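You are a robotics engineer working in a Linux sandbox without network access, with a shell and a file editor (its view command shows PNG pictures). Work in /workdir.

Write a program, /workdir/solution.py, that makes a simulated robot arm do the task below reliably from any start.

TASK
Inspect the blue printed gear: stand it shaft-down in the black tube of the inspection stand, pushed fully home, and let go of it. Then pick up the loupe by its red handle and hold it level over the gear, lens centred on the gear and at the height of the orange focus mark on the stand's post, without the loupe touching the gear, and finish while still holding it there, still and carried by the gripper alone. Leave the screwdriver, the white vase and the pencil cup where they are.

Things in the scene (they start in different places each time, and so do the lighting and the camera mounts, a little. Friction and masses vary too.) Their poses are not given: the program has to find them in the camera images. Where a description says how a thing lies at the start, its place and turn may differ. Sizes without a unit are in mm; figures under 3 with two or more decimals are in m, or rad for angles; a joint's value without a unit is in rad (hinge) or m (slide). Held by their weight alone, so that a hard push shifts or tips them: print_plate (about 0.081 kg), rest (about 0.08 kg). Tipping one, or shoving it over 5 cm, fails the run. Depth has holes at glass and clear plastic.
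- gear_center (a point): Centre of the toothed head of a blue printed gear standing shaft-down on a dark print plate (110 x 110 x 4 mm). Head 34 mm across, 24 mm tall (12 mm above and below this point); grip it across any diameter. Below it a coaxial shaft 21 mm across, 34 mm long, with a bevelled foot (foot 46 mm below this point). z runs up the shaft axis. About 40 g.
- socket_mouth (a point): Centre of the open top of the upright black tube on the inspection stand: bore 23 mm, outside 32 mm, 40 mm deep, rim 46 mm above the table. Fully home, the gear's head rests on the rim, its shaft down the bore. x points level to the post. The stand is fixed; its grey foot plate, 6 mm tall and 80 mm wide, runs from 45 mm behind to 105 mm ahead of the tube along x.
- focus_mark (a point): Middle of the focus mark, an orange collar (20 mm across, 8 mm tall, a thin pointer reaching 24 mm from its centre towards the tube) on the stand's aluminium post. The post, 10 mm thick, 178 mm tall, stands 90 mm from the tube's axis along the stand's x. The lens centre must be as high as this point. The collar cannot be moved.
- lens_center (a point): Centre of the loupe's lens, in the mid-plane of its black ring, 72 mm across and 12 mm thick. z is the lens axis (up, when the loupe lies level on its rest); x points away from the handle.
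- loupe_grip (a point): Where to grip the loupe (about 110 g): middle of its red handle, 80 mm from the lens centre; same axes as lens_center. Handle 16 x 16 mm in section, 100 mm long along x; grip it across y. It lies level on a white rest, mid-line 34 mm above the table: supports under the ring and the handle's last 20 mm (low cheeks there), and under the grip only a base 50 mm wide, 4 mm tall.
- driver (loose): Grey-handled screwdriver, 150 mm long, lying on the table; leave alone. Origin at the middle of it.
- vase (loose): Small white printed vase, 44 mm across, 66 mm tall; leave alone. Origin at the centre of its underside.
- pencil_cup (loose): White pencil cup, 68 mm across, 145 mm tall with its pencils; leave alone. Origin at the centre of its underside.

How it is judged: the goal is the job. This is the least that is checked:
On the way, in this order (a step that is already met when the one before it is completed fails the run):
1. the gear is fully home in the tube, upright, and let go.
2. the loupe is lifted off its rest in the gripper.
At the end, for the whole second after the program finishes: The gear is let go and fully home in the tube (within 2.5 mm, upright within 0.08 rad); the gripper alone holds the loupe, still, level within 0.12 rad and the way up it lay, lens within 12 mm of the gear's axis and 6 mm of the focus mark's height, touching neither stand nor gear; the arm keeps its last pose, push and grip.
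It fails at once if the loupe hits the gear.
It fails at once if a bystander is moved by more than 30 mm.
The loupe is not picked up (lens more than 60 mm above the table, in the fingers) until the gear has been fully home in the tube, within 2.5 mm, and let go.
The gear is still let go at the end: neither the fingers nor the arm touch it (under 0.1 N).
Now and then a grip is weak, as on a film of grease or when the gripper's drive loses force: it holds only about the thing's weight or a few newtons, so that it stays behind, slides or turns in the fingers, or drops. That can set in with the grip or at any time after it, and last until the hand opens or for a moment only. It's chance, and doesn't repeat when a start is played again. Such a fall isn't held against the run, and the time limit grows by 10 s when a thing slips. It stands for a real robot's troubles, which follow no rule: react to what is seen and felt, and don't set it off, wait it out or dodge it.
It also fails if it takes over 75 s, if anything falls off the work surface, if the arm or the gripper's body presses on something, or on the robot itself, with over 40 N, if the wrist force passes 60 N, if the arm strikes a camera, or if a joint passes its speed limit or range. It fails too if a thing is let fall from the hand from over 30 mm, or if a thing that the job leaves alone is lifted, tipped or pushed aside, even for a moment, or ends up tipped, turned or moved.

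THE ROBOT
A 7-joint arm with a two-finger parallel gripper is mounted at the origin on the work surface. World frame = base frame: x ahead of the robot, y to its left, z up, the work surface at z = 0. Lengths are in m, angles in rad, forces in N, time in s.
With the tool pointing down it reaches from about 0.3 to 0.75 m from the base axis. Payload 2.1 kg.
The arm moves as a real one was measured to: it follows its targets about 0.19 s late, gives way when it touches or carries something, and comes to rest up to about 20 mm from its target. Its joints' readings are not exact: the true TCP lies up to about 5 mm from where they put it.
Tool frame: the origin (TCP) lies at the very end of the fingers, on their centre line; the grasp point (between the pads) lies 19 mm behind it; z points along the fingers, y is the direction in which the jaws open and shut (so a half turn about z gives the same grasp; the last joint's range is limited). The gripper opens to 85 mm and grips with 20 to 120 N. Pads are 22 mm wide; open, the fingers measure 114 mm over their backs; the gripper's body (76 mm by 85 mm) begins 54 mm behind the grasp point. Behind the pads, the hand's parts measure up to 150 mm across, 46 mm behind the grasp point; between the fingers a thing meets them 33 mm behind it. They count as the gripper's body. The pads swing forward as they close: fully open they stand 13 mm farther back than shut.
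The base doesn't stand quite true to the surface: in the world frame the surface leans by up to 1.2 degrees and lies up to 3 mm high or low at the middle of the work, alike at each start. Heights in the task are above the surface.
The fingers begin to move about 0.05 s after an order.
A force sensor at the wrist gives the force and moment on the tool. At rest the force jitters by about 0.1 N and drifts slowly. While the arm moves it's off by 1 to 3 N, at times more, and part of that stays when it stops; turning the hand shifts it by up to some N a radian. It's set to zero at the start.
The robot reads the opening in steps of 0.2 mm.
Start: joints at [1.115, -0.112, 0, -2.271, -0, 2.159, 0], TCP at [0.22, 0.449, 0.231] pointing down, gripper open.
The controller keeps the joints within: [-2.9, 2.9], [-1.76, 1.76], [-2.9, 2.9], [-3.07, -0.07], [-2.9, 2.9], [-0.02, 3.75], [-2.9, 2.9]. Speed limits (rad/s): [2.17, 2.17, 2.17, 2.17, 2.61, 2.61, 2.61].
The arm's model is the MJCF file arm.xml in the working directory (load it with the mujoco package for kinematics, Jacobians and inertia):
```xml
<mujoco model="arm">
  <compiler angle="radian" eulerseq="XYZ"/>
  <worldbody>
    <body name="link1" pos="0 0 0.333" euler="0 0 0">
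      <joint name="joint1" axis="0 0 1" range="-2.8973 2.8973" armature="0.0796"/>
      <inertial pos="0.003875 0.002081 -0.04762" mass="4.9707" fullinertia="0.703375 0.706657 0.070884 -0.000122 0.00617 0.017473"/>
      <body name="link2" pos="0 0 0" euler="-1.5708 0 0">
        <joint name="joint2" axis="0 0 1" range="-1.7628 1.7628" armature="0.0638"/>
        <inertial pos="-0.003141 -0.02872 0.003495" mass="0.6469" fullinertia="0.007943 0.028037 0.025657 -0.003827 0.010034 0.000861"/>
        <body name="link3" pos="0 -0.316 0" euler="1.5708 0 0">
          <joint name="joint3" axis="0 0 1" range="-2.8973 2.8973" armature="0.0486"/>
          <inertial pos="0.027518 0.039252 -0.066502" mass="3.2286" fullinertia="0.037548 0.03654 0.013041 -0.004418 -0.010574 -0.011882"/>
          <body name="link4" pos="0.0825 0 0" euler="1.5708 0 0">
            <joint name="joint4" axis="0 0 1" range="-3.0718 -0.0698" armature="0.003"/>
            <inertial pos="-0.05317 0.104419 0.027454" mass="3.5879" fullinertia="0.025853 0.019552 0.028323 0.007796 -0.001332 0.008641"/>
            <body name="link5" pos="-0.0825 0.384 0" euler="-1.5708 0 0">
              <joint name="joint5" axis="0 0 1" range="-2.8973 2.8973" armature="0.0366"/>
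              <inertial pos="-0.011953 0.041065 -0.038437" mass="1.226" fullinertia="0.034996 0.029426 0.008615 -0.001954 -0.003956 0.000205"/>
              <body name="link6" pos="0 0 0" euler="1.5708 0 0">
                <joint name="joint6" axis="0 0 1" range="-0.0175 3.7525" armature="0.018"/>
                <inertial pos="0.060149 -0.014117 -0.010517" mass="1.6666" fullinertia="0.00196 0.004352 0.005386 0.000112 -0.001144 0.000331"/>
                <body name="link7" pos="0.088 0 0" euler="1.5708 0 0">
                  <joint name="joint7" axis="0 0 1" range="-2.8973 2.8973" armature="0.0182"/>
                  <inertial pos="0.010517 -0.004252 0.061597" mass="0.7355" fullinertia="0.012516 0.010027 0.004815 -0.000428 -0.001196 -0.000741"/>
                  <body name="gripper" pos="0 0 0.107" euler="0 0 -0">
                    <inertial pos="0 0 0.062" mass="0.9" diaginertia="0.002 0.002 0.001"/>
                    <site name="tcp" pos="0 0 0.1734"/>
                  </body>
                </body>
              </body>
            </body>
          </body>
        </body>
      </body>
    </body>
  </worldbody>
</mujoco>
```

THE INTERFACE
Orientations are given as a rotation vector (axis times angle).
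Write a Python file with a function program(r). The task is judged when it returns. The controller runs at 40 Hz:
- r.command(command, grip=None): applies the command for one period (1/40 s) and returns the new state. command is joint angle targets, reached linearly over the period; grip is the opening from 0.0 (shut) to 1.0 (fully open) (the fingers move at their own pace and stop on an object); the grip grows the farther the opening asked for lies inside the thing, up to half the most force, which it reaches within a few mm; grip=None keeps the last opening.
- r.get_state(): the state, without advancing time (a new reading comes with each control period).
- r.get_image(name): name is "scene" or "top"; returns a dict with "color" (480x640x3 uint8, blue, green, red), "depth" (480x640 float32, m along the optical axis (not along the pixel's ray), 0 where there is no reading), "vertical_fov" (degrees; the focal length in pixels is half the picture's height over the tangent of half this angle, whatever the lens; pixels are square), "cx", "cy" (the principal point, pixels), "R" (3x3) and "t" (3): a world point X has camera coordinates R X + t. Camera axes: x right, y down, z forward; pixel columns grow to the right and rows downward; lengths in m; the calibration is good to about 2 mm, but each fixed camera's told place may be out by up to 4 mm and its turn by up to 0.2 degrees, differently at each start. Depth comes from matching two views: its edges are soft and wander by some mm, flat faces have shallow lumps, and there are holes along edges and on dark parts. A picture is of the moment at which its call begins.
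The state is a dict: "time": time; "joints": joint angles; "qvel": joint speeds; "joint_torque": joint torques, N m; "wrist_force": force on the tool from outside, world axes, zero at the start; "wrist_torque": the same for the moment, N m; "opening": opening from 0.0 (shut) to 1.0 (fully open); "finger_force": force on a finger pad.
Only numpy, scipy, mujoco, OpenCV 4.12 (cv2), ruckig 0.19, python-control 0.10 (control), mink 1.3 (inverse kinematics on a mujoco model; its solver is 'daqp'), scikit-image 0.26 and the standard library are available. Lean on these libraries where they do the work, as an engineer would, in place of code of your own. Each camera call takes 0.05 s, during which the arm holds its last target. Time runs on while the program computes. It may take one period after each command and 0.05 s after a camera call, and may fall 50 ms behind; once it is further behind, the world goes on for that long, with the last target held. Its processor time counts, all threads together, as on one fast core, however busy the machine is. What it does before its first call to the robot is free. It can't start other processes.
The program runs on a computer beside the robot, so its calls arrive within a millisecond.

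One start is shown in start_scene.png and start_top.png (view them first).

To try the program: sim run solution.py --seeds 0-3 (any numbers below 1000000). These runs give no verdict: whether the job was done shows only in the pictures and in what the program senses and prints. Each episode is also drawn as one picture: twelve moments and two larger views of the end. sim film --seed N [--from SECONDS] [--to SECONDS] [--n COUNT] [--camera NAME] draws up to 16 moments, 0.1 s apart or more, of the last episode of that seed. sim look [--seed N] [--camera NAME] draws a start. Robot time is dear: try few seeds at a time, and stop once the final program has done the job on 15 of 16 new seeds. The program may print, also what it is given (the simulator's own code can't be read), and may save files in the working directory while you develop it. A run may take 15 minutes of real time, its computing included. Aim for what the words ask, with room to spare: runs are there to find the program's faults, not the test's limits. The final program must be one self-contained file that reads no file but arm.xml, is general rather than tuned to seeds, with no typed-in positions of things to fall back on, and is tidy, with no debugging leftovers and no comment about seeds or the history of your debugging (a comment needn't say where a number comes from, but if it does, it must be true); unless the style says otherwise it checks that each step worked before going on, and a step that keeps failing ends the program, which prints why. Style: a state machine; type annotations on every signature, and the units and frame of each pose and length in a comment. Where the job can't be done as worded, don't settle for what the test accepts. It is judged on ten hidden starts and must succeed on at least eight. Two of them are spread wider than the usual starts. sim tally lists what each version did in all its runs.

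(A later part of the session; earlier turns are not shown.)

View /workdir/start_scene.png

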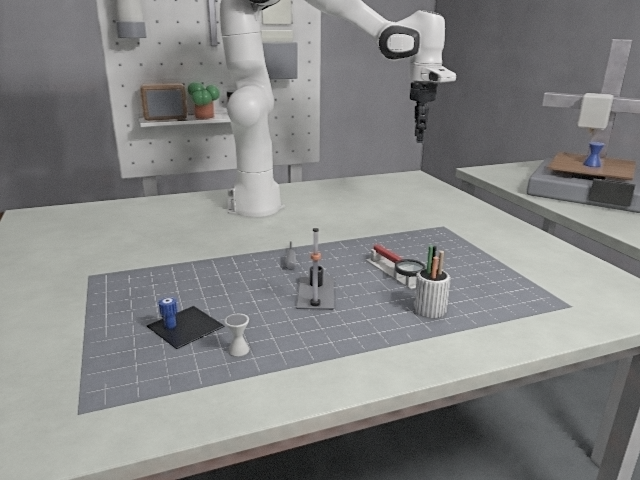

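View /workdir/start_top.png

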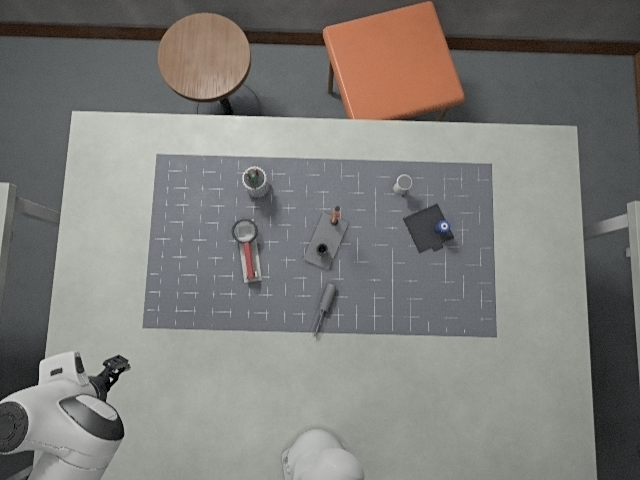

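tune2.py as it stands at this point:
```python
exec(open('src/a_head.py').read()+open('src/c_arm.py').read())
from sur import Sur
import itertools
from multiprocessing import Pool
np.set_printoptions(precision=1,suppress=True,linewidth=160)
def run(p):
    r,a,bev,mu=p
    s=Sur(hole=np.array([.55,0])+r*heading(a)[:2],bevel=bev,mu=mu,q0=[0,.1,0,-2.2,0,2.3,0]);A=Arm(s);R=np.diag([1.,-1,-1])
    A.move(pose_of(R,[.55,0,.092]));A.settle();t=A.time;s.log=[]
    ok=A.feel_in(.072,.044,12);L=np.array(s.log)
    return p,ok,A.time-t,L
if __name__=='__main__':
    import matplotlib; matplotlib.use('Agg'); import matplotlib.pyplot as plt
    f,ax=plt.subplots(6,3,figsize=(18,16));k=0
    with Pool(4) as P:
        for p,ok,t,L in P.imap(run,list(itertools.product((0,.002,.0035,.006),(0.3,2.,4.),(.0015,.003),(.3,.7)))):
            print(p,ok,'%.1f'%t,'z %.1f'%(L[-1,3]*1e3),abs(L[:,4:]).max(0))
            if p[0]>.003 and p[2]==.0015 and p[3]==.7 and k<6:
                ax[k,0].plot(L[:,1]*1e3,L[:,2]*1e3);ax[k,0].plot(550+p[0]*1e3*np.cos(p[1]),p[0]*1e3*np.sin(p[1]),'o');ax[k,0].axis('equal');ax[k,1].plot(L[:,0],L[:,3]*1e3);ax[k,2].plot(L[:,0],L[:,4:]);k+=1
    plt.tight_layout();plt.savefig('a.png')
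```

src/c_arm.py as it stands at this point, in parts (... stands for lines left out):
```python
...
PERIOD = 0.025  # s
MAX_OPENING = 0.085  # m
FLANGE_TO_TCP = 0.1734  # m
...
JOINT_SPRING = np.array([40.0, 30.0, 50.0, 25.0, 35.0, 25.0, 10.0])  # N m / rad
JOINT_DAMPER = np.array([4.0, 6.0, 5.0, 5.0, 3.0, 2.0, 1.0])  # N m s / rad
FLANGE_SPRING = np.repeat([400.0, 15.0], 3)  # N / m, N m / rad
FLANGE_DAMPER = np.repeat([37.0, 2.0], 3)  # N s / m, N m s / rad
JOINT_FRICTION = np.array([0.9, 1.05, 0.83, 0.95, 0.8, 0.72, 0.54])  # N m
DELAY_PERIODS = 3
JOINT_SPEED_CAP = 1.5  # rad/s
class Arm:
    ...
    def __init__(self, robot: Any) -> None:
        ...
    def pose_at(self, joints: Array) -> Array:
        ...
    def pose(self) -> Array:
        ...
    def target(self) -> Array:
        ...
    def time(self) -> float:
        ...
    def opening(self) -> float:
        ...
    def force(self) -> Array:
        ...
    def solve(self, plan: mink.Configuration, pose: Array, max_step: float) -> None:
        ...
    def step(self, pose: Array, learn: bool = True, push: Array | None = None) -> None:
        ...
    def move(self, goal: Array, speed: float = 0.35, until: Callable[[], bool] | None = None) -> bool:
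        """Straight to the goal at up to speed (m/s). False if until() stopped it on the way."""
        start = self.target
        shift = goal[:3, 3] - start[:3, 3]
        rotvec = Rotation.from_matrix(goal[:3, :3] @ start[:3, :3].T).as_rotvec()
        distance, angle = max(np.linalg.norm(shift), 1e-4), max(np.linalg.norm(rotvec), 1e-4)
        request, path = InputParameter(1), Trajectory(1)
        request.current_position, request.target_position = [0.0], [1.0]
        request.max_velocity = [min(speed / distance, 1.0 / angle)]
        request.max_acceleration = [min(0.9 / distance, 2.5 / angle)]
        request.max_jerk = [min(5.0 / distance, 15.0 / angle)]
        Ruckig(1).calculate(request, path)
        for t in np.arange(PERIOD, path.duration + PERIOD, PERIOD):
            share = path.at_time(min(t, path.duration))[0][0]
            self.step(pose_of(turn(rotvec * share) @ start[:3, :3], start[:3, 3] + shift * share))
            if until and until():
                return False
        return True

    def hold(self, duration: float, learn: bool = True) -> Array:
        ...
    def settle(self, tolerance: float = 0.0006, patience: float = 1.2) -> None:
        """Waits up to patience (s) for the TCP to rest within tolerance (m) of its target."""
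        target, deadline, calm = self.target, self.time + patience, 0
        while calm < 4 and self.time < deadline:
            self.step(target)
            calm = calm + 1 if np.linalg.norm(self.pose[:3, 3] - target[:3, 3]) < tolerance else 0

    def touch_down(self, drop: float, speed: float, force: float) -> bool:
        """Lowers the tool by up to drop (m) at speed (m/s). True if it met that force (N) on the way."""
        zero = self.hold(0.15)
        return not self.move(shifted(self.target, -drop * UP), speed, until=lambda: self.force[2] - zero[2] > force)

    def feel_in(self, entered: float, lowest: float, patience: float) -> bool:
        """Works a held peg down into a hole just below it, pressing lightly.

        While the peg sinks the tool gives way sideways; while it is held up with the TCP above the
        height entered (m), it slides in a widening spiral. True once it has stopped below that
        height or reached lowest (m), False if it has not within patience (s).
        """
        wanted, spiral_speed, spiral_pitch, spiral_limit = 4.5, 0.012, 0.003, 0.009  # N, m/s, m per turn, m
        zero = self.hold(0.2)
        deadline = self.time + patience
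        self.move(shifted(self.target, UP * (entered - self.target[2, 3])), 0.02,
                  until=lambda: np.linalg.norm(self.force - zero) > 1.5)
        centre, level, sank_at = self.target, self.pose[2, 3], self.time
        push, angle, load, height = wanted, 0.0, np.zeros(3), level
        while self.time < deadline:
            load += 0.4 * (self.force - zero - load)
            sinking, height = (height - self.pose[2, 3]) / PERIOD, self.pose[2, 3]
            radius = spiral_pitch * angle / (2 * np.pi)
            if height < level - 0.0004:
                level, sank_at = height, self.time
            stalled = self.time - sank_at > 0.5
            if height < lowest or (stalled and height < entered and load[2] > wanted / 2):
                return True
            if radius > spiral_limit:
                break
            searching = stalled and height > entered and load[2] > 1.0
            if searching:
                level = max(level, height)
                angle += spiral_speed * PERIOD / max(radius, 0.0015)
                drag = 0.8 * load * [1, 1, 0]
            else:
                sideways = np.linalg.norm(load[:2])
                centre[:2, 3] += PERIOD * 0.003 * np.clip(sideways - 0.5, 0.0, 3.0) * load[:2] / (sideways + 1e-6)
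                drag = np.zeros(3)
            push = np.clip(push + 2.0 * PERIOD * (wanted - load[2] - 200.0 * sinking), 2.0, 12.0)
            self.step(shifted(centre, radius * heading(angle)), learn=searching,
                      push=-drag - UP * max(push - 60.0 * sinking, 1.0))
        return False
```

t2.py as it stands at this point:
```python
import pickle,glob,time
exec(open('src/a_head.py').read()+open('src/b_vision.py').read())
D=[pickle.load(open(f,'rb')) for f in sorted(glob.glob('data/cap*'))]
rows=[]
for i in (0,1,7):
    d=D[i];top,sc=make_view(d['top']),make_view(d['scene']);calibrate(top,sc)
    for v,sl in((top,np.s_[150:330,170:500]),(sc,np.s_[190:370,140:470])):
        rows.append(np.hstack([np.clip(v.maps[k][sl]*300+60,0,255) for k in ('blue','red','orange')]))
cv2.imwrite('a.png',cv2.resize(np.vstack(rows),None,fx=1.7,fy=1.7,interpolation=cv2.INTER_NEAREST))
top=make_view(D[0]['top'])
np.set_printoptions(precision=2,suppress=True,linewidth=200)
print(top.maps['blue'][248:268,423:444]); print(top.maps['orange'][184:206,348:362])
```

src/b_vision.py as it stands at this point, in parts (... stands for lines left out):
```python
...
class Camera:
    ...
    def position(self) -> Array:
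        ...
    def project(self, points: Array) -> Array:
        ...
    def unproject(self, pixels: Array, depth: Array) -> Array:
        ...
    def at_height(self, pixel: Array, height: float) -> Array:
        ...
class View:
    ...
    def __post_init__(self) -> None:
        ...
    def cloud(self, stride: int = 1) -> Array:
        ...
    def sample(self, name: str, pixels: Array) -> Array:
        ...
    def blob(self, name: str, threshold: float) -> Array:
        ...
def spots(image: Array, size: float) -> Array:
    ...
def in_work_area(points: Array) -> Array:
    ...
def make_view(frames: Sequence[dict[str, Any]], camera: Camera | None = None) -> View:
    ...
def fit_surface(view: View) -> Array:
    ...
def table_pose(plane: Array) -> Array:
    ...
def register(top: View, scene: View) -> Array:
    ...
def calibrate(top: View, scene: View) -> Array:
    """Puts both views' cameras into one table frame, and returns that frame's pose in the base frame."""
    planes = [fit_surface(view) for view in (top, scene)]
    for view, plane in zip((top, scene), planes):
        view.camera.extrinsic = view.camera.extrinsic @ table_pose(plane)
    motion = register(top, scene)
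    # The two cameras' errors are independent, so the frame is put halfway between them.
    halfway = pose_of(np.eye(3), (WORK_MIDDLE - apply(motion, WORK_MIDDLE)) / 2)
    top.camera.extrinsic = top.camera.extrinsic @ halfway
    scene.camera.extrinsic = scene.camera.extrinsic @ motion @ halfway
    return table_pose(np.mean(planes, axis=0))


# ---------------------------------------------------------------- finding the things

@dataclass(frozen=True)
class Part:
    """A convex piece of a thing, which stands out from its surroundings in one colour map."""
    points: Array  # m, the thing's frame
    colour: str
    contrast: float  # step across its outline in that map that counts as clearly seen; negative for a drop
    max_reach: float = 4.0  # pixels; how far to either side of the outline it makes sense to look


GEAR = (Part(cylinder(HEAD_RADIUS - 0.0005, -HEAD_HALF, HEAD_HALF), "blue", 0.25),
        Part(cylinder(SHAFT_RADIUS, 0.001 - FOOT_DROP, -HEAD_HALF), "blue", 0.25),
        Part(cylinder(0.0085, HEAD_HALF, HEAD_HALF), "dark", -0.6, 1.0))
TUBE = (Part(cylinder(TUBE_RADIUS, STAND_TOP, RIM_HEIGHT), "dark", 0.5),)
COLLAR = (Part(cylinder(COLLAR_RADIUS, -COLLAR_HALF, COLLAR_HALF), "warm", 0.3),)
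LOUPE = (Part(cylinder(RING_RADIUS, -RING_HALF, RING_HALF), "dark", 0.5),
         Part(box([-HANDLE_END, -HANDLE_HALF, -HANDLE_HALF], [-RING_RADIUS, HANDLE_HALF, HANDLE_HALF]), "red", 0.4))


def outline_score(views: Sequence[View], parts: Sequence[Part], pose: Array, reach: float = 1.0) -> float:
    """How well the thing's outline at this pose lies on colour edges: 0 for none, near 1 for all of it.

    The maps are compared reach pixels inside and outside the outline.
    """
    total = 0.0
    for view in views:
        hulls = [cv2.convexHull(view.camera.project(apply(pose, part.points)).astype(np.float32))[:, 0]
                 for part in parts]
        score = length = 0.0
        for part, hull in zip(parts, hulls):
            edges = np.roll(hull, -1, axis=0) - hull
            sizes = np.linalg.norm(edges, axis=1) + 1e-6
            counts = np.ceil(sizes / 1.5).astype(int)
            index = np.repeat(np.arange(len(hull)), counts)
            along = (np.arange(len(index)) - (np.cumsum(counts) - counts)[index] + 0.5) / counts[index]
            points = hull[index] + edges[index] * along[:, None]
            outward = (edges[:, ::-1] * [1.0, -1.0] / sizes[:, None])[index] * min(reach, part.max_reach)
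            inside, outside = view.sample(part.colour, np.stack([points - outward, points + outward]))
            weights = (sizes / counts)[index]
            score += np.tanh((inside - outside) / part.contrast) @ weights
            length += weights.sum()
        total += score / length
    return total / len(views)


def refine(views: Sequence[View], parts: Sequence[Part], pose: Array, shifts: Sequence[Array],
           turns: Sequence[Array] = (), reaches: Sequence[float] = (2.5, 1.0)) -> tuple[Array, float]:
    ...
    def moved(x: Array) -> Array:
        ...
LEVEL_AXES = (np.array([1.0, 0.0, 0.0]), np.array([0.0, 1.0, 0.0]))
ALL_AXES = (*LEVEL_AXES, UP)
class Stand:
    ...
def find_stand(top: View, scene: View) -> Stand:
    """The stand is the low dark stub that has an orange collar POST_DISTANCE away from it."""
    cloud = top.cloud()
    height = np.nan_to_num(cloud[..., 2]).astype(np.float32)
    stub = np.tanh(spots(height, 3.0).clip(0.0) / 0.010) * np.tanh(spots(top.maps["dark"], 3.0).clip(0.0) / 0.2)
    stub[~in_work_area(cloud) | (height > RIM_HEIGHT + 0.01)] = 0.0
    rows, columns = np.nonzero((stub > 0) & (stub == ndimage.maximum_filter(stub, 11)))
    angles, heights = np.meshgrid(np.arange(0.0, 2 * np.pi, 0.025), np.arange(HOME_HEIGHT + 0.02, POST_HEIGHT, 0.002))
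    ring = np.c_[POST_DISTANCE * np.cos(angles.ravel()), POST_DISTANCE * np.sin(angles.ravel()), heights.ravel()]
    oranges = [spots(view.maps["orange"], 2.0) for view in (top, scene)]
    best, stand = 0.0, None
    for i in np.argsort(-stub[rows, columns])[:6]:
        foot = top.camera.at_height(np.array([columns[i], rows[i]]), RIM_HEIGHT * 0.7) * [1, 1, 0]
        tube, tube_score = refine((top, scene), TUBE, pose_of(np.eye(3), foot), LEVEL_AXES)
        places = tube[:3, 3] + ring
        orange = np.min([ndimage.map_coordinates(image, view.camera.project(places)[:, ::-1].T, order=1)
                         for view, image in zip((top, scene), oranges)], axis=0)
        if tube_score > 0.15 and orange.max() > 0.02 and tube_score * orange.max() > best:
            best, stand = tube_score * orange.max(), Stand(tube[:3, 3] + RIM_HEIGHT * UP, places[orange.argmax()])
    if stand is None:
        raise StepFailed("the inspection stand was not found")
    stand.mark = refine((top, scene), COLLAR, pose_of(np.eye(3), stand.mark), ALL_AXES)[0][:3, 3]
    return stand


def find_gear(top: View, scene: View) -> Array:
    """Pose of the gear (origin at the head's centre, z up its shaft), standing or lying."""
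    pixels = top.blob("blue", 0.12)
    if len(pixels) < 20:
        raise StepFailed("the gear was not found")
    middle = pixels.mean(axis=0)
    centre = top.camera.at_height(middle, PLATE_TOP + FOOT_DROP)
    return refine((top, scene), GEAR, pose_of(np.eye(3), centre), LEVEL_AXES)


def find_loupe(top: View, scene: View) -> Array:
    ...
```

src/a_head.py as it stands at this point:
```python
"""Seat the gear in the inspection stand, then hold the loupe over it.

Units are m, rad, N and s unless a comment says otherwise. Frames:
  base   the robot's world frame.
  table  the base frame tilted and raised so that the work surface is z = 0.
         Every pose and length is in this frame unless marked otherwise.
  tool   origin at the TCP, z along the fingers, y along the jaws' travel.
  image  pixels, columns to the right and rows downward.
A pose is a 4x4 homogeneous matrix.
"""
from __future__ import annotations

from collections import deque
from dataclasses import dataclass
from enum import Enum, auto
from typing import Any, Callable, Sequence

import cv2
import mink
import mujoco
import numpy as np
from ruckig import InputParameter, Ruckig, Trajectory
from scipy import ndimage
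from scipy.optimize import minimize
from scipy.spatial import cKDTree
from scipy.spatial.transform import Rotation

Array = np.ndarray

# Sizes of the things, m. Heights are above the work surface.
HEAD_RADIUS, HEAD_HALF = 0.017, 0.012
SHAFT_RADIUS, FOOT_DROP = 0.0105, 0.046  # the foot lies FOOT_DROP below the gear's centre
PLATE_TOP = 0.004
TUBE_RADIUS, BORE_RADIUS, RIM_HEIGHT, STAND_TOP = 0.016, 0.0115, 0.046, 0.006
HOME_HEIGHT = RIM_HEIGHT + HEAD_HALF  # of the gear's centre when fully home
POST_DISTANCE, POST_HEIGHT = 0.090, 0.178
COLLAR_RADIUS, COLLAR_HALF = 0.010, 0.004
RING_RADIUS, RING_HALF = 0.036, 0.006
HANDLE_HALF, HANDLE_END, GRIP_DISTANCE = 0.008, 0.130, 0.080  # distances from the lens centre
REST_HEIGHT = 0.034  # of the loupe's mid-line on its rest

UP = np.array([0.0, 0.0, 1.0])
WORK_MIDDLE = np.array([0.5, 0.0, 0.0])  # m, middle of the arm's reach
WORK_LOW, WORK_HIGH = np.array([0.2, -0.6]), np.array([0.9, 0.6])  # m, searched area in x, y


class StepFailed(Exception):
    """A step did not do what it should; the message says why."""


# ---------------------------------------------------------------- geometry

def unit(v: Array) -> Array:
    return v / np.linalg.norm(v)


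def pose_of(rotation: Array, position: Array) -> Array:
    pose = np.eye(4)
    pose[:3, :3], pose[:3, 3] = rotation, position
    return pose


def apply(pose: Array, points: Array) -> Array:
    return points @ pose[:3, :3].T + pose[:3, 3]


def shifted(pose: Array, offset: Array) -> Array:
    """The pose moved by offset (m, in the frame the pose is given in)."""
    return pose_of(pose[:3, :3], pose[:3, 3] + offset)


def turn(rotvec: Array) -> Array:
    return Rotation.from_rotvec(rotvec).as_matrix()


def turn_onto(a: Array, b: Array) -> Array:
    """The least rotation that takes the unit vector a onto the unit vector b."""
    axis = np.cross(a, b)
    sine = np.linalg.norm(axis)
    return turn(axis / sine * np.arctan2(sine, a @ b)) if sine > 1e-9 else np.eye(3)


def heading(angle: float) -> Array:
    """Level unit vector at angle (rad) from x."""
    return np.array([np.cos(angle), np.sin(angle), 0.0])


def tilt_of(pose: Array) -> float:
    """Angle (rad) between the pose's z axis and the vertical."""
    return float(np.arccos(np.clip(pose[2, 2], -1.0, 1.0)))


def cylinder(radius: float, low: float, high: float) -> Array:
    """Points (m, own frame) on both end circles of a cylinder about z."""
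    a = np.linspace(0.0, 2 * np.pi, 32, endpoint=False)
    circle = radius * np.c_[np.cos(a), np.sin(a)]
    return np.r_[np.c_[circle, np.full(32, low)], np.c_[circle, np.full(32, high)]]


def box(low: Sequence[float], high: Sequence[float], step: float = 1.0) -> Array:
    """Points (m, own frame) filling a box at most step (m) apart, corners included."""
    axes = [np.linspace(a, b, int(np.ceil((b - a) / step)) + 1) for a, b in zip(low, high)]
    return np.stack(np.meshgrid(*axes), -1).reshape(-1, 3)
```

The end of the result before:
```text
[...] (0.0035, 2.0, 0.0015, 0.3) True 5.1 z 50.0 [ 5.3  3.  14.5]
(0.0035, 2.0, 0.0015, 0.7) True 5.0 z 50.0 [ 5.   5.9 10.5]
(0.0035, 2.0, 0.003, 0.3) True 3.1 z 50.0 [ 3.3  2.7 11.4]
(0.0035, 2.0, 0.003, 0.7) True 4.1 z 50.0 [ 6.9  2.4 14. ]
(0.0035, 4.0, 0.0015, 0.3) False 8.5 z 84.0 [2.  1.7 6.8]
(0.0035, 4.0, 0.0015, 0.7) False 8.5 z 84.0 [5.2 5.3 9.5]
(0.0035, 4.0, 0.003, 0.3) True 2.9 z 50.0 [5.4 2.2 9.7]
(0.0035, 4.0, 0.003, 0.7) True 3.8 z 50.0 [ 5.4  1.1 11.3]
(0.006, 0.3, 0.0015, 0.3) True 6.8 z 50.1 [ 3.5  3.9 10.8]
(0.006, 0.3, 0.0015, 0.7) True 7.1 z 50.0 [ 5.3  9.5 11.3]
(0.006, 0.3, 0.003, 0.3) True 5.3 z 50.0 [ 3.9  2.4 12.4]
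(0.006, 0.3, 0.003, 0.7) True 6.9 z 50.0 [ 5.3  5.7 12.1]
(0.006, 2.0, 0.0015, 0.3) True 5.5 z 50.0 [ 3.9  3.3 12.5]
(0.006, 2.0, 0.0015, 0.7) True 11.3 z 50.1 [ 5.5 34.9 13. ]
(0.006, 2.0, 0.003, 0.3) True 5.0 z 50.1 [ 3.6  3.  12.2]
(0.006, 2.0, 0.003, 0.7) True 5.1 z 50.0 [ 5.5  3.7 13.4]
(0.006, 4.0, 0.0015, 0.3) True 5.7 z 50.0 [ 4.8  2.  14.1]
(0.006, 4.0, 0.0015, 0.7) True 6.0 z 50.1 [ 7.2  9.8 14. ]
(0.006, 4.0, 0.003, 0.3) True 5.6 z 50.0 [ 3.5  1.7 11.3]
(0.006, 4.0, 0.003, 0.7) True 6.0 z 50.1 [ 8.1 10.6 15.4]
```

```bash
cd /workdir; python3 - <<'E'
s=open('src/c_arm.py').read()
s=s.replace("drag = 0.8 * load * [1, 1, 0]","drag = 0.8 * np.clip(load, -2.5, 2.5) * [1, 1, 0]").replace("if radius > spiral_limit:","if radius > spiral_limit or np.linalg.norm(load[:2]) > 12.0:")
s=s.replace('''    def touch_down''','''    def set_gap(self, gap: float, speed: float = 0.12) -> None:
        """Opens or shuts the jaws to gap (m) at speed (m/s), and waits until they have stopped."""
        target, deadline = self.target, self.time + 2.0
        openings = deque([np.inf] * 5, 5)
        self.gap = min(self.gap, self.opening) if gap < self.opening else self.opening
        while self.time < deadline and (self.gap != gap or abs(openings[0] - openings[-1]) > 0.0003):
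            self.gap = float(np.clip(gap, self.gap - speed * PERIOD, self.gap + speed * PERIOD))
            if self.gap < self.opening - 0.015:
                self.gap = gap
            self.step(target, learn=False)
            openings.append(self.opening)

    def relax(self) -> None:
        """Takes the place the tool is at as its target, which ends any push."""
        self.plan.update(np.array(self.state["joints"]))
        self.history.extend([self.plan.q] * len(self.history))
        self.speed = np.zeros(7)

    def touch_down''')
open('src/c_arm.py','w').write(s)

s=open('src/b_vision.py').read()
s=s.replace('''makes sense to look
''','''makes sense to look
    shiny_top: bool = False  # whether the outline of its top is to be left out
''')
s=s.replace('''            weights = (sizes / counts)[index]
''','''            weights = (sizes / counts)[index]
            if part.shiny_top:
                upward = np.diff(view.camera.project(apply(pose, np.array([0.0 * UP, 0.05 * UP]))), axis=0)[0]
                weights *= outward @ unit(upward) < 0.3 * np.linalg.norm(outward, axis=1)
''')
s=s.replace('''TUBE = (Part(cylinder(TUBE_RADIUS, STAND_TOP, RIM_HEIGHT), "dark", 0.5),)''','''TUBE = (Part(cylinder(TUBE_RADIUS, STAND_TOP, RIM_HEIGHT), "dark", 0.5, shiny_top=True),
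        Part(cylinder(BORE_RADIUS, RIM_HEIGHT, RIM_HEIGHT), "dark", 0.5))''')
s=s.replace('''    stand.mark = refine((top, scene), COLLAR, pose_of(np.eye(3), stand.mark), ALL_AXES)[0][:3, 3]''','''    across = unit(np.cross(UP, stand.mark - stand.mouth))
    stand.mark = refine((top, scene), COLLAR, pose_of(np.eye(3), stand.mark), (across, UP))[0][:3, 3]''')
s=s[:s.index('def find_gear')]+'''def best_guesses(views: Sequence[View], parts: Sequence[Part], guesses: Sequence[Array], count: int) -> list[Array]:
    return sorted(guesses, key=lambda pose: -outline_score(views, parts, pose, 2.5))[:count]


def find_gear(top: View, scene: View) -> Array:
    """Pose of the gear (origin at the head's centre, z up its shaft), standing or lying."""
    views, pixels = (top, scene), top.blob("blue", 0.12)
    if len(pixels) < 20:
        raise StepFailed("the gear was not found")
    middle = pixels.mean(axis=0)
    standing = pose_of(np.eye(3), top.camera.at_height(middle, PLATE_TOP + FOOT_DROP))
    fits = [refine(views, GEAR, standing, LEVEL_AXES)]
    lying = [pose_of(turn_onto(UP, axis), top.camera.at_height(middle, HEAD_RADIUS + 0.002) + 0.010 * axis)
             for axis in map(heading, np.arange(0.0, 2 * np.pi, np.pi / 8))]
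    for guess in best_guesses(views, GEAR, lying, 2):
        pose = refine(views, GEAR, guess, LEVEL_AXES, (UP,))[0]
        fits.append(refine(views, GEAR, pose, ALL_AXES, (UP, unit(np.cross(UP, pose[:3, 2]))), (1.0,)))
    upturned = pose_of(np.diag([1.0, -1.0, -1.0]), top.camera.at_height(middle, HEAD_HALF + 0.002))
    fits.append(refine(views, GEAR, upturned, LEVEL_AXES))
    print("GEARFITS", [round(f[1], 2) for f in fits])#DBG
    return max(fits, key=lambda fit: fit[1])[0]


def find_loupe(top: View, scene: View) -> Array:
    """Pose of the loupe (origin at the lens centre, x away from the handle), on its rest or off it."""
    views, pixels = (top, scene), top.blob("red", 0.2)
    if len(pixels) < 40:
        raise StepFailed("the loupe was not found")
    fits = []
    for height in (REST_HEIGHT, HANDLE_HALF):
        points = np.array([top.camera.at_height(pixel, height) for pixel in pixels.astype(float)])
        middle = points.mean(axis=0)
        along = np.linalg.svd(points - middle, full_matrices=False)[2][0]
        guesses = [pose_of(np.c_[x, np.cross(UP, x), UP], middle + x * (RING_RADIUS + HANDLE_END) / 2)
                   for x in (along, -along)]
        fits.append(refine(views, LOUPE, best_guesses(views, LOUPE, guesses, 1)[0], LEVEL_AXES, (UP,)))
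    level, score = max(fits, key=lambda fit: fit[1])
    leaning = [pivoted(pose, apply(pose, np.array([-GRIP_DISTANCE, 0.0, 0.0])), pose[:3, 1] * angle)
               for pose, _ in fits for angle in (-0.3, -0.15, 0.15, 0.3)]
    fits = [refine(views, LOUPE, guess, ALL_AXES, ALL_AXES) for guess in [level, *best_guesses(views, LOUPE, leaning, 2)]]
    leaning, leaning_score = max(fits, key=lambda fit: fit[1])
    print("LOUPEFITS", round(score, 2), [round(f[1], 2) for f in fits])#DBG
    return leaning if leaning_score > score + 0.05 else level


def find_held(scene: View, parts: Sequence[Part], expected: Array, tool: Array) -> tuple[Array, float]:
    """Pose and score of a thing that may have slid up or down between the pads, or turned about them."""
    jaws, pads = tool[:3, 1], tool[:3, 3] - 0.010 * tool[:3, 2]
    across = unit(np.cross(UP, scene.camera.position - expected[:3, 3]))
    sideways = unit(jaws * [1, 1, 0]) if abs(jaws @ across) > 0.6 else across
    guesses = [shifted(pivoted(expected, pads, jaws * angle), UP * slide + sideways * side)
               for angle in np.arange(-0.9, 0.91, 0.15) for slide in np.arange(-0.016, 0.025, 0.008)
               for side in (-0.003, 0.003)]
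    fits = [refine((scene,), parts, guess, (sideways, UP), (jaws,))
            for guess in [expected, *best_guesses((scene,), parts, guesses, 2)]]
    slipped = max(fits[1:], key=lambda fit: fit[1])
    return slipped if slipped[1] > fits[0][1] + 0.03 else fits[0]


'''
open('src/b_vision.py','w').write(s)
s=open('src/a_head.py').read()
s=s.replace('''def turn_onto''','''def pivoted(pose: Array, point: Array, rotvec: Array) -> Array:
    """The pose turned about a point (m) by rotvec (rad)."""
    rotation = turn(rotvec)
    return pose_of(rotation, point - rotation @ point) @ pose


def between(start: Array, goal: Array, share: float) -> Array:
    """The pose that share (0 to 1) of the straight way from start to goal."""
    return pose_of(turn(share * turn_between(start, goal)) @ start[:3, :3],
                   start[:3, 3] + share * (goal[:3, 3] - start[:3, 3]))


def turn_between(start: Array, goal: Array) -> Array:
    """Rotation vector (rad) from one pose's orientation to the other's."""
    return Rotation.from_matrix(goal[:3, :3] @ start[:3, :3].T).as_rotvec()


def turn_onto''',1)
open('src/a_head.py','w').write(s)
s=open('src/c_arm.py').read()
a=s.index("        shift = goal[:3, 3] - start");b=s.index("        request, path")
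s=s[:a]+'''        distance = max(np.linalg.norm(goal[:3, 3] - start[:3, 3]), 1e-4)
        angle = max(np.linalg.norm(turn_between(start, goal)), 1e-4)
'''+s[b:]
a=s.index("            share = path.at");b=s.index("            if until and")
s=s[:a]+"            self.step(between(start, goal, path.at_time(min(t, path.duration))[0][0]))\n"+s[b:]
open('src/c_arm.py','w').write(s)
E
cat > src/d_plan.py <<'E'
# ---------------------------------------------------------------- keeping clear of things

MARGIN = 0.020  # m kept between the hand or its load and other things on the way
CEILING = 0.26  # m, TCP height that clears everything
# Solid bodies as points: m, each in its own frame.
PALM_AND_WRIST = np.r_[box([-0.020, -0.075, -0.100], [0.020, 0.075, -0.055], 0.025),
                       box([-0.038, -0.043, -0.175], [0.038, 0.043, -0.073], 0.03),
                       box([-0.060, -0.060, -0.330], [0.060, 0.060, -0.180], 0.06)]
GEAR_BODY = np.concatenate([part.points[::4] for part in GEAR])
LOUPE_BODY = np.r_[LOUPE[0].points[::2], box([-HANDLE_END, -HANDLE_HALF, -HANDLE_HALF], [0.0, HANDLE_HALF, HANDLE_HALF], 0.02)]
NOTHING = np.empty((0, 3))


def hand_body(gap: float) -> Array:
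    """Points (m, tool frame) of the hand with its jaws gap (m) apart."""
    finger = box([-0.011, gap / 2, -0.045], [0.011, gap / 2 + 0.015, 0.0], 0.015)
    return np.r_[finger, finger * [1, -1, 1], PALM_AND_WRIST]


class Obstacles:
    """What stands on the table, as points (m)."""

    def __init__(self, points: Array) -> None:
        self.points = points
        self.tree = cKDTree(points)

    @staticmethod
    def seen(top: View, stand: Stand) -> Obstacles:
        """Everything the top camera sees raised, taken to be solid down to the table."""
        cell, tallest = 0.007, 0.150  # m; thin tall things such as pencils read too low in depth
        tops = top.cloud().reshape(-1, 3)
        tops = tops[in_work_area(tops) & (tops[:, 2] > 0.014) & (tops[:, 2] < POST_HEIGHT)]
        tops = tops[cKDTree(tops).query_ball_point(tops, 0.008, return_length=True) > 5]
        tops[tops[:, 2] > 0.085, 2] = tallest
        post = box([-0.007, -0.007, POST_HEIGHT], [0.007, 0.007, POST_HEIGHT]) + stand.mark * [1, 1, 0]
        pointer = stand.mark + 0.024 * unit((stand.mouth - stand.mark) * [1, 1, 0])
        tube = cylinder(TUBE_RADIUS, 0.0, 0.0) + stand.mouth
        cells = np.unique(np.round(np.r_[tops, post, tube, [pointer]] / cell).astype(int), axis=0)
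        columns = [np.c_[cells[cells[:, 2] >= k, :2], np.full(np.sum(cells[:, 2] >= k), k)]
                   for k in range(1, cells[:, 2].max() + 1)]
        return Obstacles(np.unique(np.concatenate(columns), axis=0) * cell)

    def without(self, body: Array, reach: float) -> Obstacles:
        """Leaves out what lies within reach (m) of the body's points, seen from above."""
        return Obstacles(self.points[cKDTree(body[:, :2]).query(self.points[:, :2])[0] > reach])

    def clearance(self, points: Array) -> float:
        """Least distance (m) from the points to an obstacle, up to three margins."""
        return float(min(self.tree.query(points, distance_upper_bound=3 * MARGIN)[0].min(), 3 * MARGIN))


def stations(path: Sequence[Array]) -> list[Array]:
    """Closely spaced poses along the straight legs of a path, its start left out."""
    poses = []
    for start, goal in zip(path, path[1:]):
        count = int(max(np.linalg.norm(goal[:3, 3] - start[:3, 3]) / 0.025,
                        np.linalg.norm(turn_between(start, goal)) / 0.15)) + 1
        poses += [between(start, goal, (i + 1) / count) for i in range(count)]
    return poses


def can_follow(arm: Arm, poses: Sequence[Array]) -> bool:
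    """Whether the arm, from where it is, can go through these closely spaced poses."""
    plan = mink.Configuration(arm.model, arm.plan.q)
    for pose in poses:
        for _ in range(2):
            arm.solve(plan, pose, 0.2)
        reached = arm.pose_at(plan.q)
        if np.linalg.norm(reached[:3, 3] - pose[:3, 3]) > 0.003 or np.linalg.norm(turn_between(reached, pose)) > 0.02:
            return False
    return True


def find_route(arm: Arm, obstacles: Obstacles, body: Array, goal: Array, then: Sequence[Array] = ()) -> list[Array] | None:
    """Tool poses leading to the goal that keep the body (m, tool frame) clear, lowest routes first.

    The arm must also be able to go on from the goal through the poses in then.
    """
    start = arm.target
    margin = min(MARGIN, *(obstacles.clearance(apply(pose, body)) - 0.003 for pose in (start, goal)))
    middle = between(start, goal, 0.5)
    inward = -unit(middle[:3, 3] * [1, 1, 0])
    routes = [[goal], [shifted(middle, 0.06 * inward), goal]]
    for height in (0.12, 0.16, 0.21, CEILING):
        raised = [shifted(pose, UP * (height - pose[2, 3])) for pose in (start, goal)]
        routes.append([pose for pose, end in zip(raised, (start, goal)) if end[2, 3] < height] + [goal])
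    for route in routes:
        poses = stations([start, *route])
        if (all(obstacles.clearance(apply(pose, body)) >= margin for pose in poses)
                and can_follow(arm, poses + stations([goal, *then]))):
            return route
    return None


E
cat > src/e_task.py <<'E'
# ---------------------------------------------------------------- the job

class State(Enum):
    SURVEY = auto()
    GRASP_GEAR = auto()
    CARRY_GEAR = auto()
    SEAT_GEAR = auto()
    RELEASE_GEAR = auto()
    GRASP_LOUPE = auto()
    CARRY_LOUPE = auto()
    FOCUS_LOUPE = auto()
    SET_DOWN = auto()
    LOOK_AGAIN = auto()
    DONE = auto()


MAX_FAILURES = 4  # of any one state
GEAR_GAP, LOUPE_GAP = 0.066, 0.048  # m, jaws' opening on the way to each
HOVER = 0.012  # m between the gear's foot and the rim before it goes in
GEAR_SEEN, LOUPE_SEEN = 0.12, 0.25  # least outline scores of a thing in the hand


def hand_pose(fingers: Array, jaws: Array, tcp: Array) -> Array:
    """Tool pose from the unit directions of its fingers and jaws and the place (m) of its TCP."""
    return pose_of(np.c_[np.cross(jaws, fingers), jaws, fingers], tcp)


def backed_off(tool: Array, distance: float) -> Array:
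    return shifted(tool, -distance * tool[:3, 2])


class Inspection:
    """The state machine: each state is a method that returns the next state or raises StepFailed."""

    stand: Stand
    obstacles: Obstacles
    gear: Array  # pose, as last seen on the table
    loupe: Array  # pose, as last seen on the table
    held: Array  # pose, in the tool frame, of the thing in the hand
    picked_at: Array  # tool pose at which it was gripped
    aim: Array  # pose it is being taken to

    def __init__(self, robot: Any) -> None:
        self.robot = robot
        self.arm = Arm(robot)
        self.cameras: dict[str, Camera] = {}
        self.load = NOTHING  # body (m, its own frame) of the thing in the hand
        self.home = self.arm.plan.q  # rad; these joint angles keep the arm out of the cameras' way

    def run(self) -> None:
        steps = {State.SURVEY: self.survey, State.GRASP_GEAR: self.grasp_gear, State.CARRY_GEAR: self.carry_gear,
                 State.SEAT_GEAR: self.seat_gear, State.RELEASE_GEAR: self.release_gear,
                 State.GRASP_LOUPE: self.grasp_loupe, State.CARRY_LOUPE: self.carry_loupe,
                 State.FOCUS_LOUPE: self.focus_loupe, State.SET_DOWN: self.set_down, State.LOOK_AGAIN: self.look_again}
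        failures = dict.fromkeys(State, 0)
        state = State.SURVEY
        while state is not State.DONE:
            self.say(state.name)
            try:
                state = steps[state]()
            except StepFailed as failure:
                failures[state] += 1
                if failures[state] >= MAX_FAILURES:
                    self.say(f"giving up, {state.name} keeps failing: {failure}")
                    return
                self.say(f"{state.name} failed: {failure}")
                self.arm.watch = None
                state = {State.SURVEY: State.SURVEY, State.SET_DOWN: State.LOOK_AGAIN,
                         State.LOOK_AGAIN: State.LOOK_AGAIN}.get(state, State.SET_DOWN)
        self.say("DONE: the gear is home and the loupe is held over it")

    # -------- helpers

    def say(self, text: str) -> None:
        print(f"{self.arm.time:5.1f} s  {text}")

    def look(self, name: str, frames: int = 2) -> View:
        return make_view([self.robot.get_image(name) for _ in range(frames)], self.cameras.get(name))

    def body(self) -> Array:
        """Points (m, tool frame) of the hand and its load."""
        hand = hand_body(max(self.arm.gap, self.arm.opening if len(self.load) else 0.0))
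        return np.r_[hand, apply(self.held, self.load)] if len(self.load) else hand

    def tool_for(self, pose: Array) -> Array:
        """Tool pose that puts the held thing at this pose."""
        return pose @ np.linalg.inv(self.held)

    def go_to_first(self, choices: Sequence[Sequence[Array]], what: str) -> int:
        """Each choice is a tool pose to go to and the poses to follow it. Goes to the first that has a route."""
        for index, (goal, *then) in enumerate(choices):
            route = find_route(self.arm, self.obstacles, self.body(), goal, then)
            if route:
                for pose in route:
                    self.arm.move(pose)
                return index
            self.arm.hold(PERIOD)
        raise StepFailed(f"there is no clear way to {what}")

    def grip(self, thing: Array, body: Array, width: float) -> None:
        """Shuts the jaws on the thing at this pose, width (m) across, and from then on watches the grip."""
        arm = self.arm
        arm.set_gap(0.0, 0.07)
        if abs(arm.opening - width) > 0.005:
            raise StepFailed(f"the jaws stopped {arm.opening * 1000:.0f} mm apart, not {width * 1000:.0f} mm")
        self.picked_at, self.load = arm.pose, body
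        self.held = np.linalg.inv(self.picked_at) @ thing
        self.held[1, 3] = 0.0  # the jaws have centred it
        self.say(f"gripped: {arm.opening * 1000:.1f} mm, {arm.state['finger_force']:.0f} N")

        def watch() -> None:
            if arm.opening < width - 0.008:
                raise StepFailed("it slipped out of the fingers")

        arm.watch = watch

    def let_go(self, gap: float) -> None:
        self.arm.watch, self.load = None, NOTHING
        self.arm.relax()
        self.arm.set_gap(gap)

    def check_held(self, parts: Sequence[Part], least_score: float) -> float:
        """Updates where the thing sits in the hand, and returns by how much (rad) it had turned there."""
        scene = self.look("scene")
        self.arm.hold(PERIOD)
        tool = self.arm.pose
        expected = tool @ self.held
        seen, score = find_held(scene, parts, expected, tool)
        turned = float(np.linalg.norm(turn_between(expected, seen)))
        self.say(f"seen {np.round((seen - expected)[:3, 3] * 1000, 1)} mm and {turned:.2f} rad off, score {score:.2f}")
        if score < least_score:
            raise StepFailed("it cannot be seen in the hand")
        self.held = np.linalg.inv(tool) @ seen
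        return turned

    def gear_height_in_tube(self) -> float:
        """How far (m) the gear is seen to be above home; infinite if it is not seen on the tube's axis."""
        scene = self.look("scene")
        home = pose_of(np.eye(3), self.stand.mouth + HEAD_HALF * UP)
        head = (GEAR[0], GEAR[2])
        guess = best_guesses((scene,), head, [shifted(home, UP * rise) for rise in np.arange(0.0, 0.04, 0.003)], 1)[0]
        pose, score = refine((scene,), head, guess, (UP,))
        self.say(f"gear seen {(pose[2, 3] - HOME_HEIGHT) * 1000:.1f} mm above home, score {score:.2f}")
        return float(pose[2, 3] - HOME_HEIGHT) if score > GEAR_SEEN else np.inf

    # -------- states

    def survey(self) -> State:
        self.cameras.clear()
        top, scene = self.look("top", 4), self.look("scene", 4)
        self.arm.table = calibrate(top, scene)
        self.cameras = {"top": top.camera, "scene": scene.camera}
        self.stand = find_stand(top, scene)
        self.gear, self.loupe = find_gear(top, scene), find_loupe(top, scene)
        self.obstacles = Obstacles.seen(top, self.stand)
        print("STAND", self.stand.mouth.round(4), self.stand.mark.round(4), self.gear[:3, 3].round(4), self.loupe[:3, 3].round(4))#DBG
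        return State.GRASP_GEAR

    def look_again(self) -> State:
        """Draws the hand in towards the base, out of the top camera's way, and finds the things anew."""
        arm = self.arm
        outward = unit(arm.target[:3, 3] * [1, 1, 0])
        parked = hand_pose(-UP, np.cross(outward, UP), 0.31 * outward + 0.20 * UP)
        if np.linalg.norm(arm.target[:3, 3] - parked[:3, 3]) < 0.01:
            parked = arm.pose_at(self.home)
        self.go_to_first([[parked]], "a place to look from")
        arm.hold(0.2)
        top, scene = self.look("top"), self.look("scene")
        self.gear, self.loupe = find_gear(top, scene), find_loupe(top, scene)
        self.obstacles = Obstacles.seen(top, self.stand)
        in_tube = np.linalg.norm((self.gear[:3, 3] - self.stand.mouth)[:2]) < 0.008 and tilt_of(self.gear) < 0.3
        return State.GRASP_LOUPE if in_tube and self.gear_height_in_tube() < 0.0025 else State.GRASP_GEAR

    def gear_grasps(self) -> list[tuple[float, Array]]:
        """Tool poses that grip the gear's head, each with a cost."""
        centre, axis = self.gear[:3, 3], self.gear[:3, 2]
        if tilt_of(self.gear) < 0.3:
            # Jaws nearly square to the scene camera's line of sight leave the gear in view between them.
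            sight = self.cameras["scene"].position - self.stand.mouth
            best = np.arctan2(sight[1], sight[0]) + 0.4
            return [(abs(angle), hand_pose(-UP, heading(best + angle - np.pi / 2), centre - 0.009 * UP))
                    for angle in np.arange(-1.4, 1.5, 0.2)]
        if tilt_of(self.gear) > 2.4:
            raise StepFailed("the gear stands on its head")
        # A lying gear is gripped aslant, so that the hand need only slant the other way to stand it up.
        level = unit(axis * [1, 1, 0])
        grasps = []
        for cost, slant in enumerate((0.75, 0.55, 0.35)):
            fingers = -np.cos(slant) * UP - np.sin(slant) * level
            grasps += [(cost, hand_pose(fingers, side * np.cross(level, UP), centre + 0.006 * fingers)) for side in (1, -1)]
        return grasps

    def grasp_gear(self) -> State:
        arm = self.arm
        arm.gap = GEAR_GAP
        others = self.obstacles.without(apply(self.gear, GEAR_BODY), 0.014)
        hand = hand_body(GEAR_GAP)
        ranked = sorted(self.gear_grasps(), key=lambda grasp: grasp[0] + 300.0 * max(
            0.0, MARGIN - others.clearance(apply(grasp[1], hand))))
        grasps = [pose for _, pose in ranked]
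        grasp = grasps[self.go_to_first([[backed_off(pose, 0.05), pose] for pose in grasps], "the gear")]
        self.descend_to(grasp)
        self.grip(self.gear, GEAR_BODY, 2 * HEAD_RADIUS)
        self.obstacles = others
        return State.CARRY_GEAR

    def descend_to(self, grasp: Array) -> None:
        """Brings the open fingers round a thing, stopping if they land on something."""
        arm = self.arm
        arm.settle(0.002, 0.5)
        zero = arm.hold(0.1)
        if not arm.move(grasp, 0.07, until=lambda: np.linalg.norm(arm.force - zero) > 5.0):
            arm.relax()
            if np.linalg.norm(arm.pose[:3, 3] - grasp[:3, 3]) > 0.008:
                raise StepFailed("the fingers landed on something")
            arm.move(shifted(arm.target, 0.002 * UP))
        arm.settle(0.0008, 0.8)

    def carry_gear(self) -> State:
        arm = self.arm
        centre = self.stand.mouth + (HOVER + FOOT_DROP) * UP
        arm.move(shifted(arm.target, UP * (centre[2] + 0.010 - self.gear[2, 3])), 0.15)
        upright = turn_onto(self.gear[:3, 2], UP) @ self.gear[:3, :3]
        others = self.obstacles.without(self.stand.mouth[None], TUBE_RADIUS + 0.012)
        hand = hand_body(0.05)

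        def cost(angle: float) -> float:
            seated = self.tool_for(pose_of(turn(UP * angle) @ upright, self.stand.mouth + HEAD_HALF * UP))
            sight = unit((self.cameras["scene"].position - self.stand.mouth) * [1, 1, 0])
            hidden = max(0.0, abs(seated[:3, 1] @ sight) - 0.7)
            return abs(angle) + 10.0 * hidden + 300.0 * max(0.0, MARGIN - others.clearance(apply(seated, hand)))

        aims = [pose_of(turn(UP * angle) @ upright, centre) for angle in sorted(np.arange(-15, 16) * 0.2, key=cost)[:16]]
        choices = [[self.tool_for(shifted(aim, UP * rise)) for rise in (0.010, -0.046)] for aim in aims]
        self.aim = aims[self.go_to_first(choices, "the tube")]
        return State.SEAT_GEAR

    def seat_gear(self) -> State:
        arm = self.arm
        for _ in range(3):
            arm.move(self.tool_for(self.aim), 0.1)
            arm.settle(0.001, 0.6)
            self.check_held(GEAR, GEAR_SEEN)
            hover = self.tool_for(self.aim)
            arm.move(hover, 0.1)
            arm.settle()
            at_rim = hover[2, 3] - HOVER
            travel = FOOT_DROP - HEAD_HALF
            stopped = arm.feel_in(at_rim - 0.012, at_rim - travel - 0.008, 9.0)
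            arm.relax()
            self.say(f"gear went {(at_rim - arm.pose[2, 3]) * 1000:.1f} mm into the tube, {np.round((arm.pose - hover)[:2, 3] * 1000, 1)} mm from where it was aimed")
            if stopped and self.gear_height_in_tube() < 0.004:
                return State.RELEASE_GEAR
            arm.move(shifted(arm.target, UP * (hover[2, 3] - arm.target[2, 3])), 0.06)
        raise StepFailed("the gear does not go into the tube")

    def release_gear(self) -> State:
        arm = self.arm
        # The jaws now straddle the tube's axis, which shows how far the arm's readings are out along them.
        tool = arm.pose
        error = tool[:3, 1] * (tool[:3, 1] @ ((tool[:3, 3] - self.stand.mouth) * [1, 1, 0]))
        self.say(f"arm error {np.round(error * 1000, 1)}")#DBG
        arm.table = arm.table @ pose_of(np.eye(3), error)
        self.let_go(LOUPE_GAP + 0.006)
        arm.move(shifted(backed_off(arm.target, 0.03), 0.03 * UP), 0.2)
        self.gear = pose_of(np.eye(3), self.stand.mouth + HEAD_HALF * UP)
        self.obstacles = Obstacles(np.r_[self.obstacles.points, apply(self.gear, GEAR_BODY)])
        if self.gear_height_in_tube() > 0.0025:
            raise StepFailed("the gear is not fully home")
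        return State.GRASP_LOUPE

    def grasp_loupe(self) -> State:
        self.arm.gap = LOUPE_GAP
        along = self.loupe[:3, 0]
        jaws = unit(np.cross(along, UP))
        fingers = np.cross(along, jaws)
        tcp = self.loupe[:3, 3] - GRIP_DISTANCE * along + 0.016 * fingers
        tcp[2] = max(tcp[2], 0.0)
        grasps = [hand_pose(fingers, side * jaws, tcp) for side in (1, -1)]
        grasps.sort(key=lambda pose: -pose[0, 0])
        grasp = grasps[self.go_to_first([[backed_off(pose, 0.05), pose] for pose in grasps], "the loupe")]
        self.descend_to(grasp)
        self.grip(self.loupe, LOUPE_BODY, 2 * HANDLE_HALF)
        return State.CARRY_LOUPE

    def carry_loupe(self) -> State:
        arm = self.arm
        lens = np.r_[self.stand.mouth[:2], self.stand.mark[2]]
        arm.move(shifted(arm.target, UP * (max(lens[2], 0.11) - self.loupe[2, 3])), 0.15)
        arm.hold(0.15)
        if self.check_held(LOUPE, 0.0) > 0.3:
            raise StepFailed("the loupe has turned in the fingers")
        yaw = np.arctan2(self.loupe[1, 0], self.loupe[0, 0])
        body = self.body()

        def aim_at(angle: float) -> Array:
            return pose_of(turn(UP * (yaw + angle)), lens)

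        def cost(angle: float) -> float:
            return abs(angle) + 300.0 * max(0.0, MARGIN - self.obstacles.clearance(apply(self.tool_for(aim_at(angle)), body)))

        aims = [aim_at(angle) for angle in sorted(np.arange(-15, 16) * 0.2, key=cost)[:16]]
        self.aim = aims[self.go_to_first([[self.tool_for(aim)] for aim in aims], "the focus mark")]
        return State.FOCUS_LOUPE

    def focus_loupe(self) -> State:
        arm = self.arm
        for _ in range(5):
            arm.settle(0.001, 0.8)
            if self.check_held(LOUPE, LOUPE_SEEN) > 0.3:
                raise StepFailed("the loupe has turned in the fingers")
            loupe = arm.pose @ self.held
            off = loupe[:3, 3] - self.aim[:3, 3]
            self.say(f"lens {np.round(off * 1000, 1)} mm from its place, {tilt_of(loupe):.2f} rad from level")
            if np.linalg.norm(off[:2]) < 0.003 and abs(off[2]) < 0.0015 and tilt_of(loupe) < 0.05:
                return State.DONE
            arm.move(self.tool_for(self.aim), 0.1)
        raise StepFailed("the loupe does not stay at the focus mark")

    def set_down(self) -> State:
        arm = self.arm
        arm.relax()
        self.let_go(GEAR_GAP)
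        arm.move(shifted(arm.target, 0.05 * UP), 0.15)
        return State.LOOK_AGAIN


def program(r: Any) -> None:
    cv2.setNumThreads(1)
    Inspection(r).run()
E
cat > src/z_dev.py <<'E'


_program = program
def program(r):
    import pickle
    class P:
        log=[];imgs=[]
        def get_state(s): return r.get_state()
        def command(s,q,g=None):
            st=r.command(q,g); s.log.append((np.array(q),g,st)); return st
        def get_image(s,n):
            im=r.get_image(n); s.imgs.append((len(s.log),n,im)); return im
    p=P(); cv2.setNumThreads(1); job=Inspection(p); looks=[]
    global find_held
    fh=find_held
    def find_held(scene,parts,expected,tool):
        o=fh(scene,parts,expected,tool); looks.append((job.arm.time,len(p.imgs),'gear' if parts is GEAR else 'loupe',expected,tool,o)); return o
    FAULT(p,job)
    try: job.run()
    finally:
        tag='%04d_%04d'%(abs(p.imgs[0][2]['t'][0]*1e5)%1e4,abs(p.imgs[0][2]['t'][1]*1e5)%1e4); print('tag',tag)
        pickle.dump(dict(log=p.log,imgs=p.imgs,looks=looks,table=job.arm.table,cams={k:(c.extrinsic,c.focal,c.centre) for k,c in job.cameras.items()},mouth=job.stand.mouth,mark=job.stand.mark),open(f'data/run_{tag}.pkl','wb'))
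def FAULT(p,job): pass
E
cat > build.sh <<'E'
cat src/[a-e]_*.py | grep -v '#DBG' > solution.py
cat src/[a-e]_*.py src/z_dev.py > dev.py
E
sh build.sh; cat > t3.py <<'E'
import pickle,glob,time
from dev import *
np.set_printoptions(precision=1,suppress=True)
for f in sorted(glob.glob('data/cap*')):
    d=pickle.load(open(f,'rb'));top,sc=make_view(d['top']),make_view(d['scene']);T=calibrate(top,sc);t0=time.process_time()
    st=find_stand(top,sc);g=find_gear(top,sc);l=find_loupe(top,sc);o=Obstacles.seen(top,st)
    p=pose_of(np.eye(3),st.mouth*[1,1,0])
    print(round(time.process_time()-t0,2),st.mouth*1e3,st.mark*1e3,len(o.points),[(refine([v],TUBE,p,LEVEL_AXES)[0]-p)[:2,3]*1e3 for v in (top,sc)])
E
OMP_NUM_THREADS=1 python3 t3.py
```

```text
GEARFITS [0.36, 0.18, 0.24, 0.16]
LOUPEFITS 0.56 [0.57, 0.42, 0.57]
0.88 [623.4 -46.5  46. ] [706.4 -81.3 121.2] 2784 [array([0.2, 0.4]), array([-2.1,  0.6])]
GEARFITS [0.31, 0.18, 0.18, 0.19]
LOUPEFITS 0.6 [0.62, 0.62, 0.4]
0.73 [509.3  34.5  46. ] [598.9  42.8 133.8] 2676 [array([ 0. , -0.3]), array([-0.4,  0.3])]
GEARFITS [0.33, 0.26, 0.21, 0.19]
LOUPEFITS 0.55 [0.58, 0.38, 0.58]
0.85 [619.3 -35.2  46. ] [699.9   4.8 147.1] 2672 [array([-0.1,  1.3]), array([ 1.1, -0.5])]
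GEARFITS [0.31, 0.21, 0.22, 0.16]
LOUPEFITS 0.52 [0.55, 0.37, 0.55]
0.93 [559.6  48.3  46. ] [639.7   7.3 139. ] 2730 [array([0.5, 0.1]), array([-1. ,  0.4])]
GEARFITS [0.37, 0.24, 0.24, 0.16]
LOUPEFITS 0.55 [0.57, 0.57, 0.57]
0.84 [520.4 -84.9  46. ] [ 608.2 -104.9  129.9] 2768 [array([-0.1,  0.3]), array([ 1. , -1.4])]
GEARFITS [0.28, 0.23, 0.15, 0.16]
LOUPEFITS 0.52 [0.53, 0.36, 0.53]
0.83 [600.8  77.   46. ] [682.6  39.6 145.4] 2553 [array([-0.1, -2. ]), array([-1.,  1.])]
GEARFITS [0.34, 0.27, 0.33, 0.19]
LOUPEFITS 0.57 [0.58, 0.44, 0.58]
0.79 [571.9 128.3  46. ] [658.5 103.9 114.1] 2861 [array([9.7, 5.2]), array([-0.1,  0. ])]
GEARFITS [0.26, 0.18, 0.14, 0.14]
LOUPEFITS 0.5 [0.54, 0.54, 0.36]
0.87 [459.4 -78.4  46. ] [548.5 -90.9 141.3] 2644 [array([ 1.7, -4.3]), array([-0.9,  0.5])]
```

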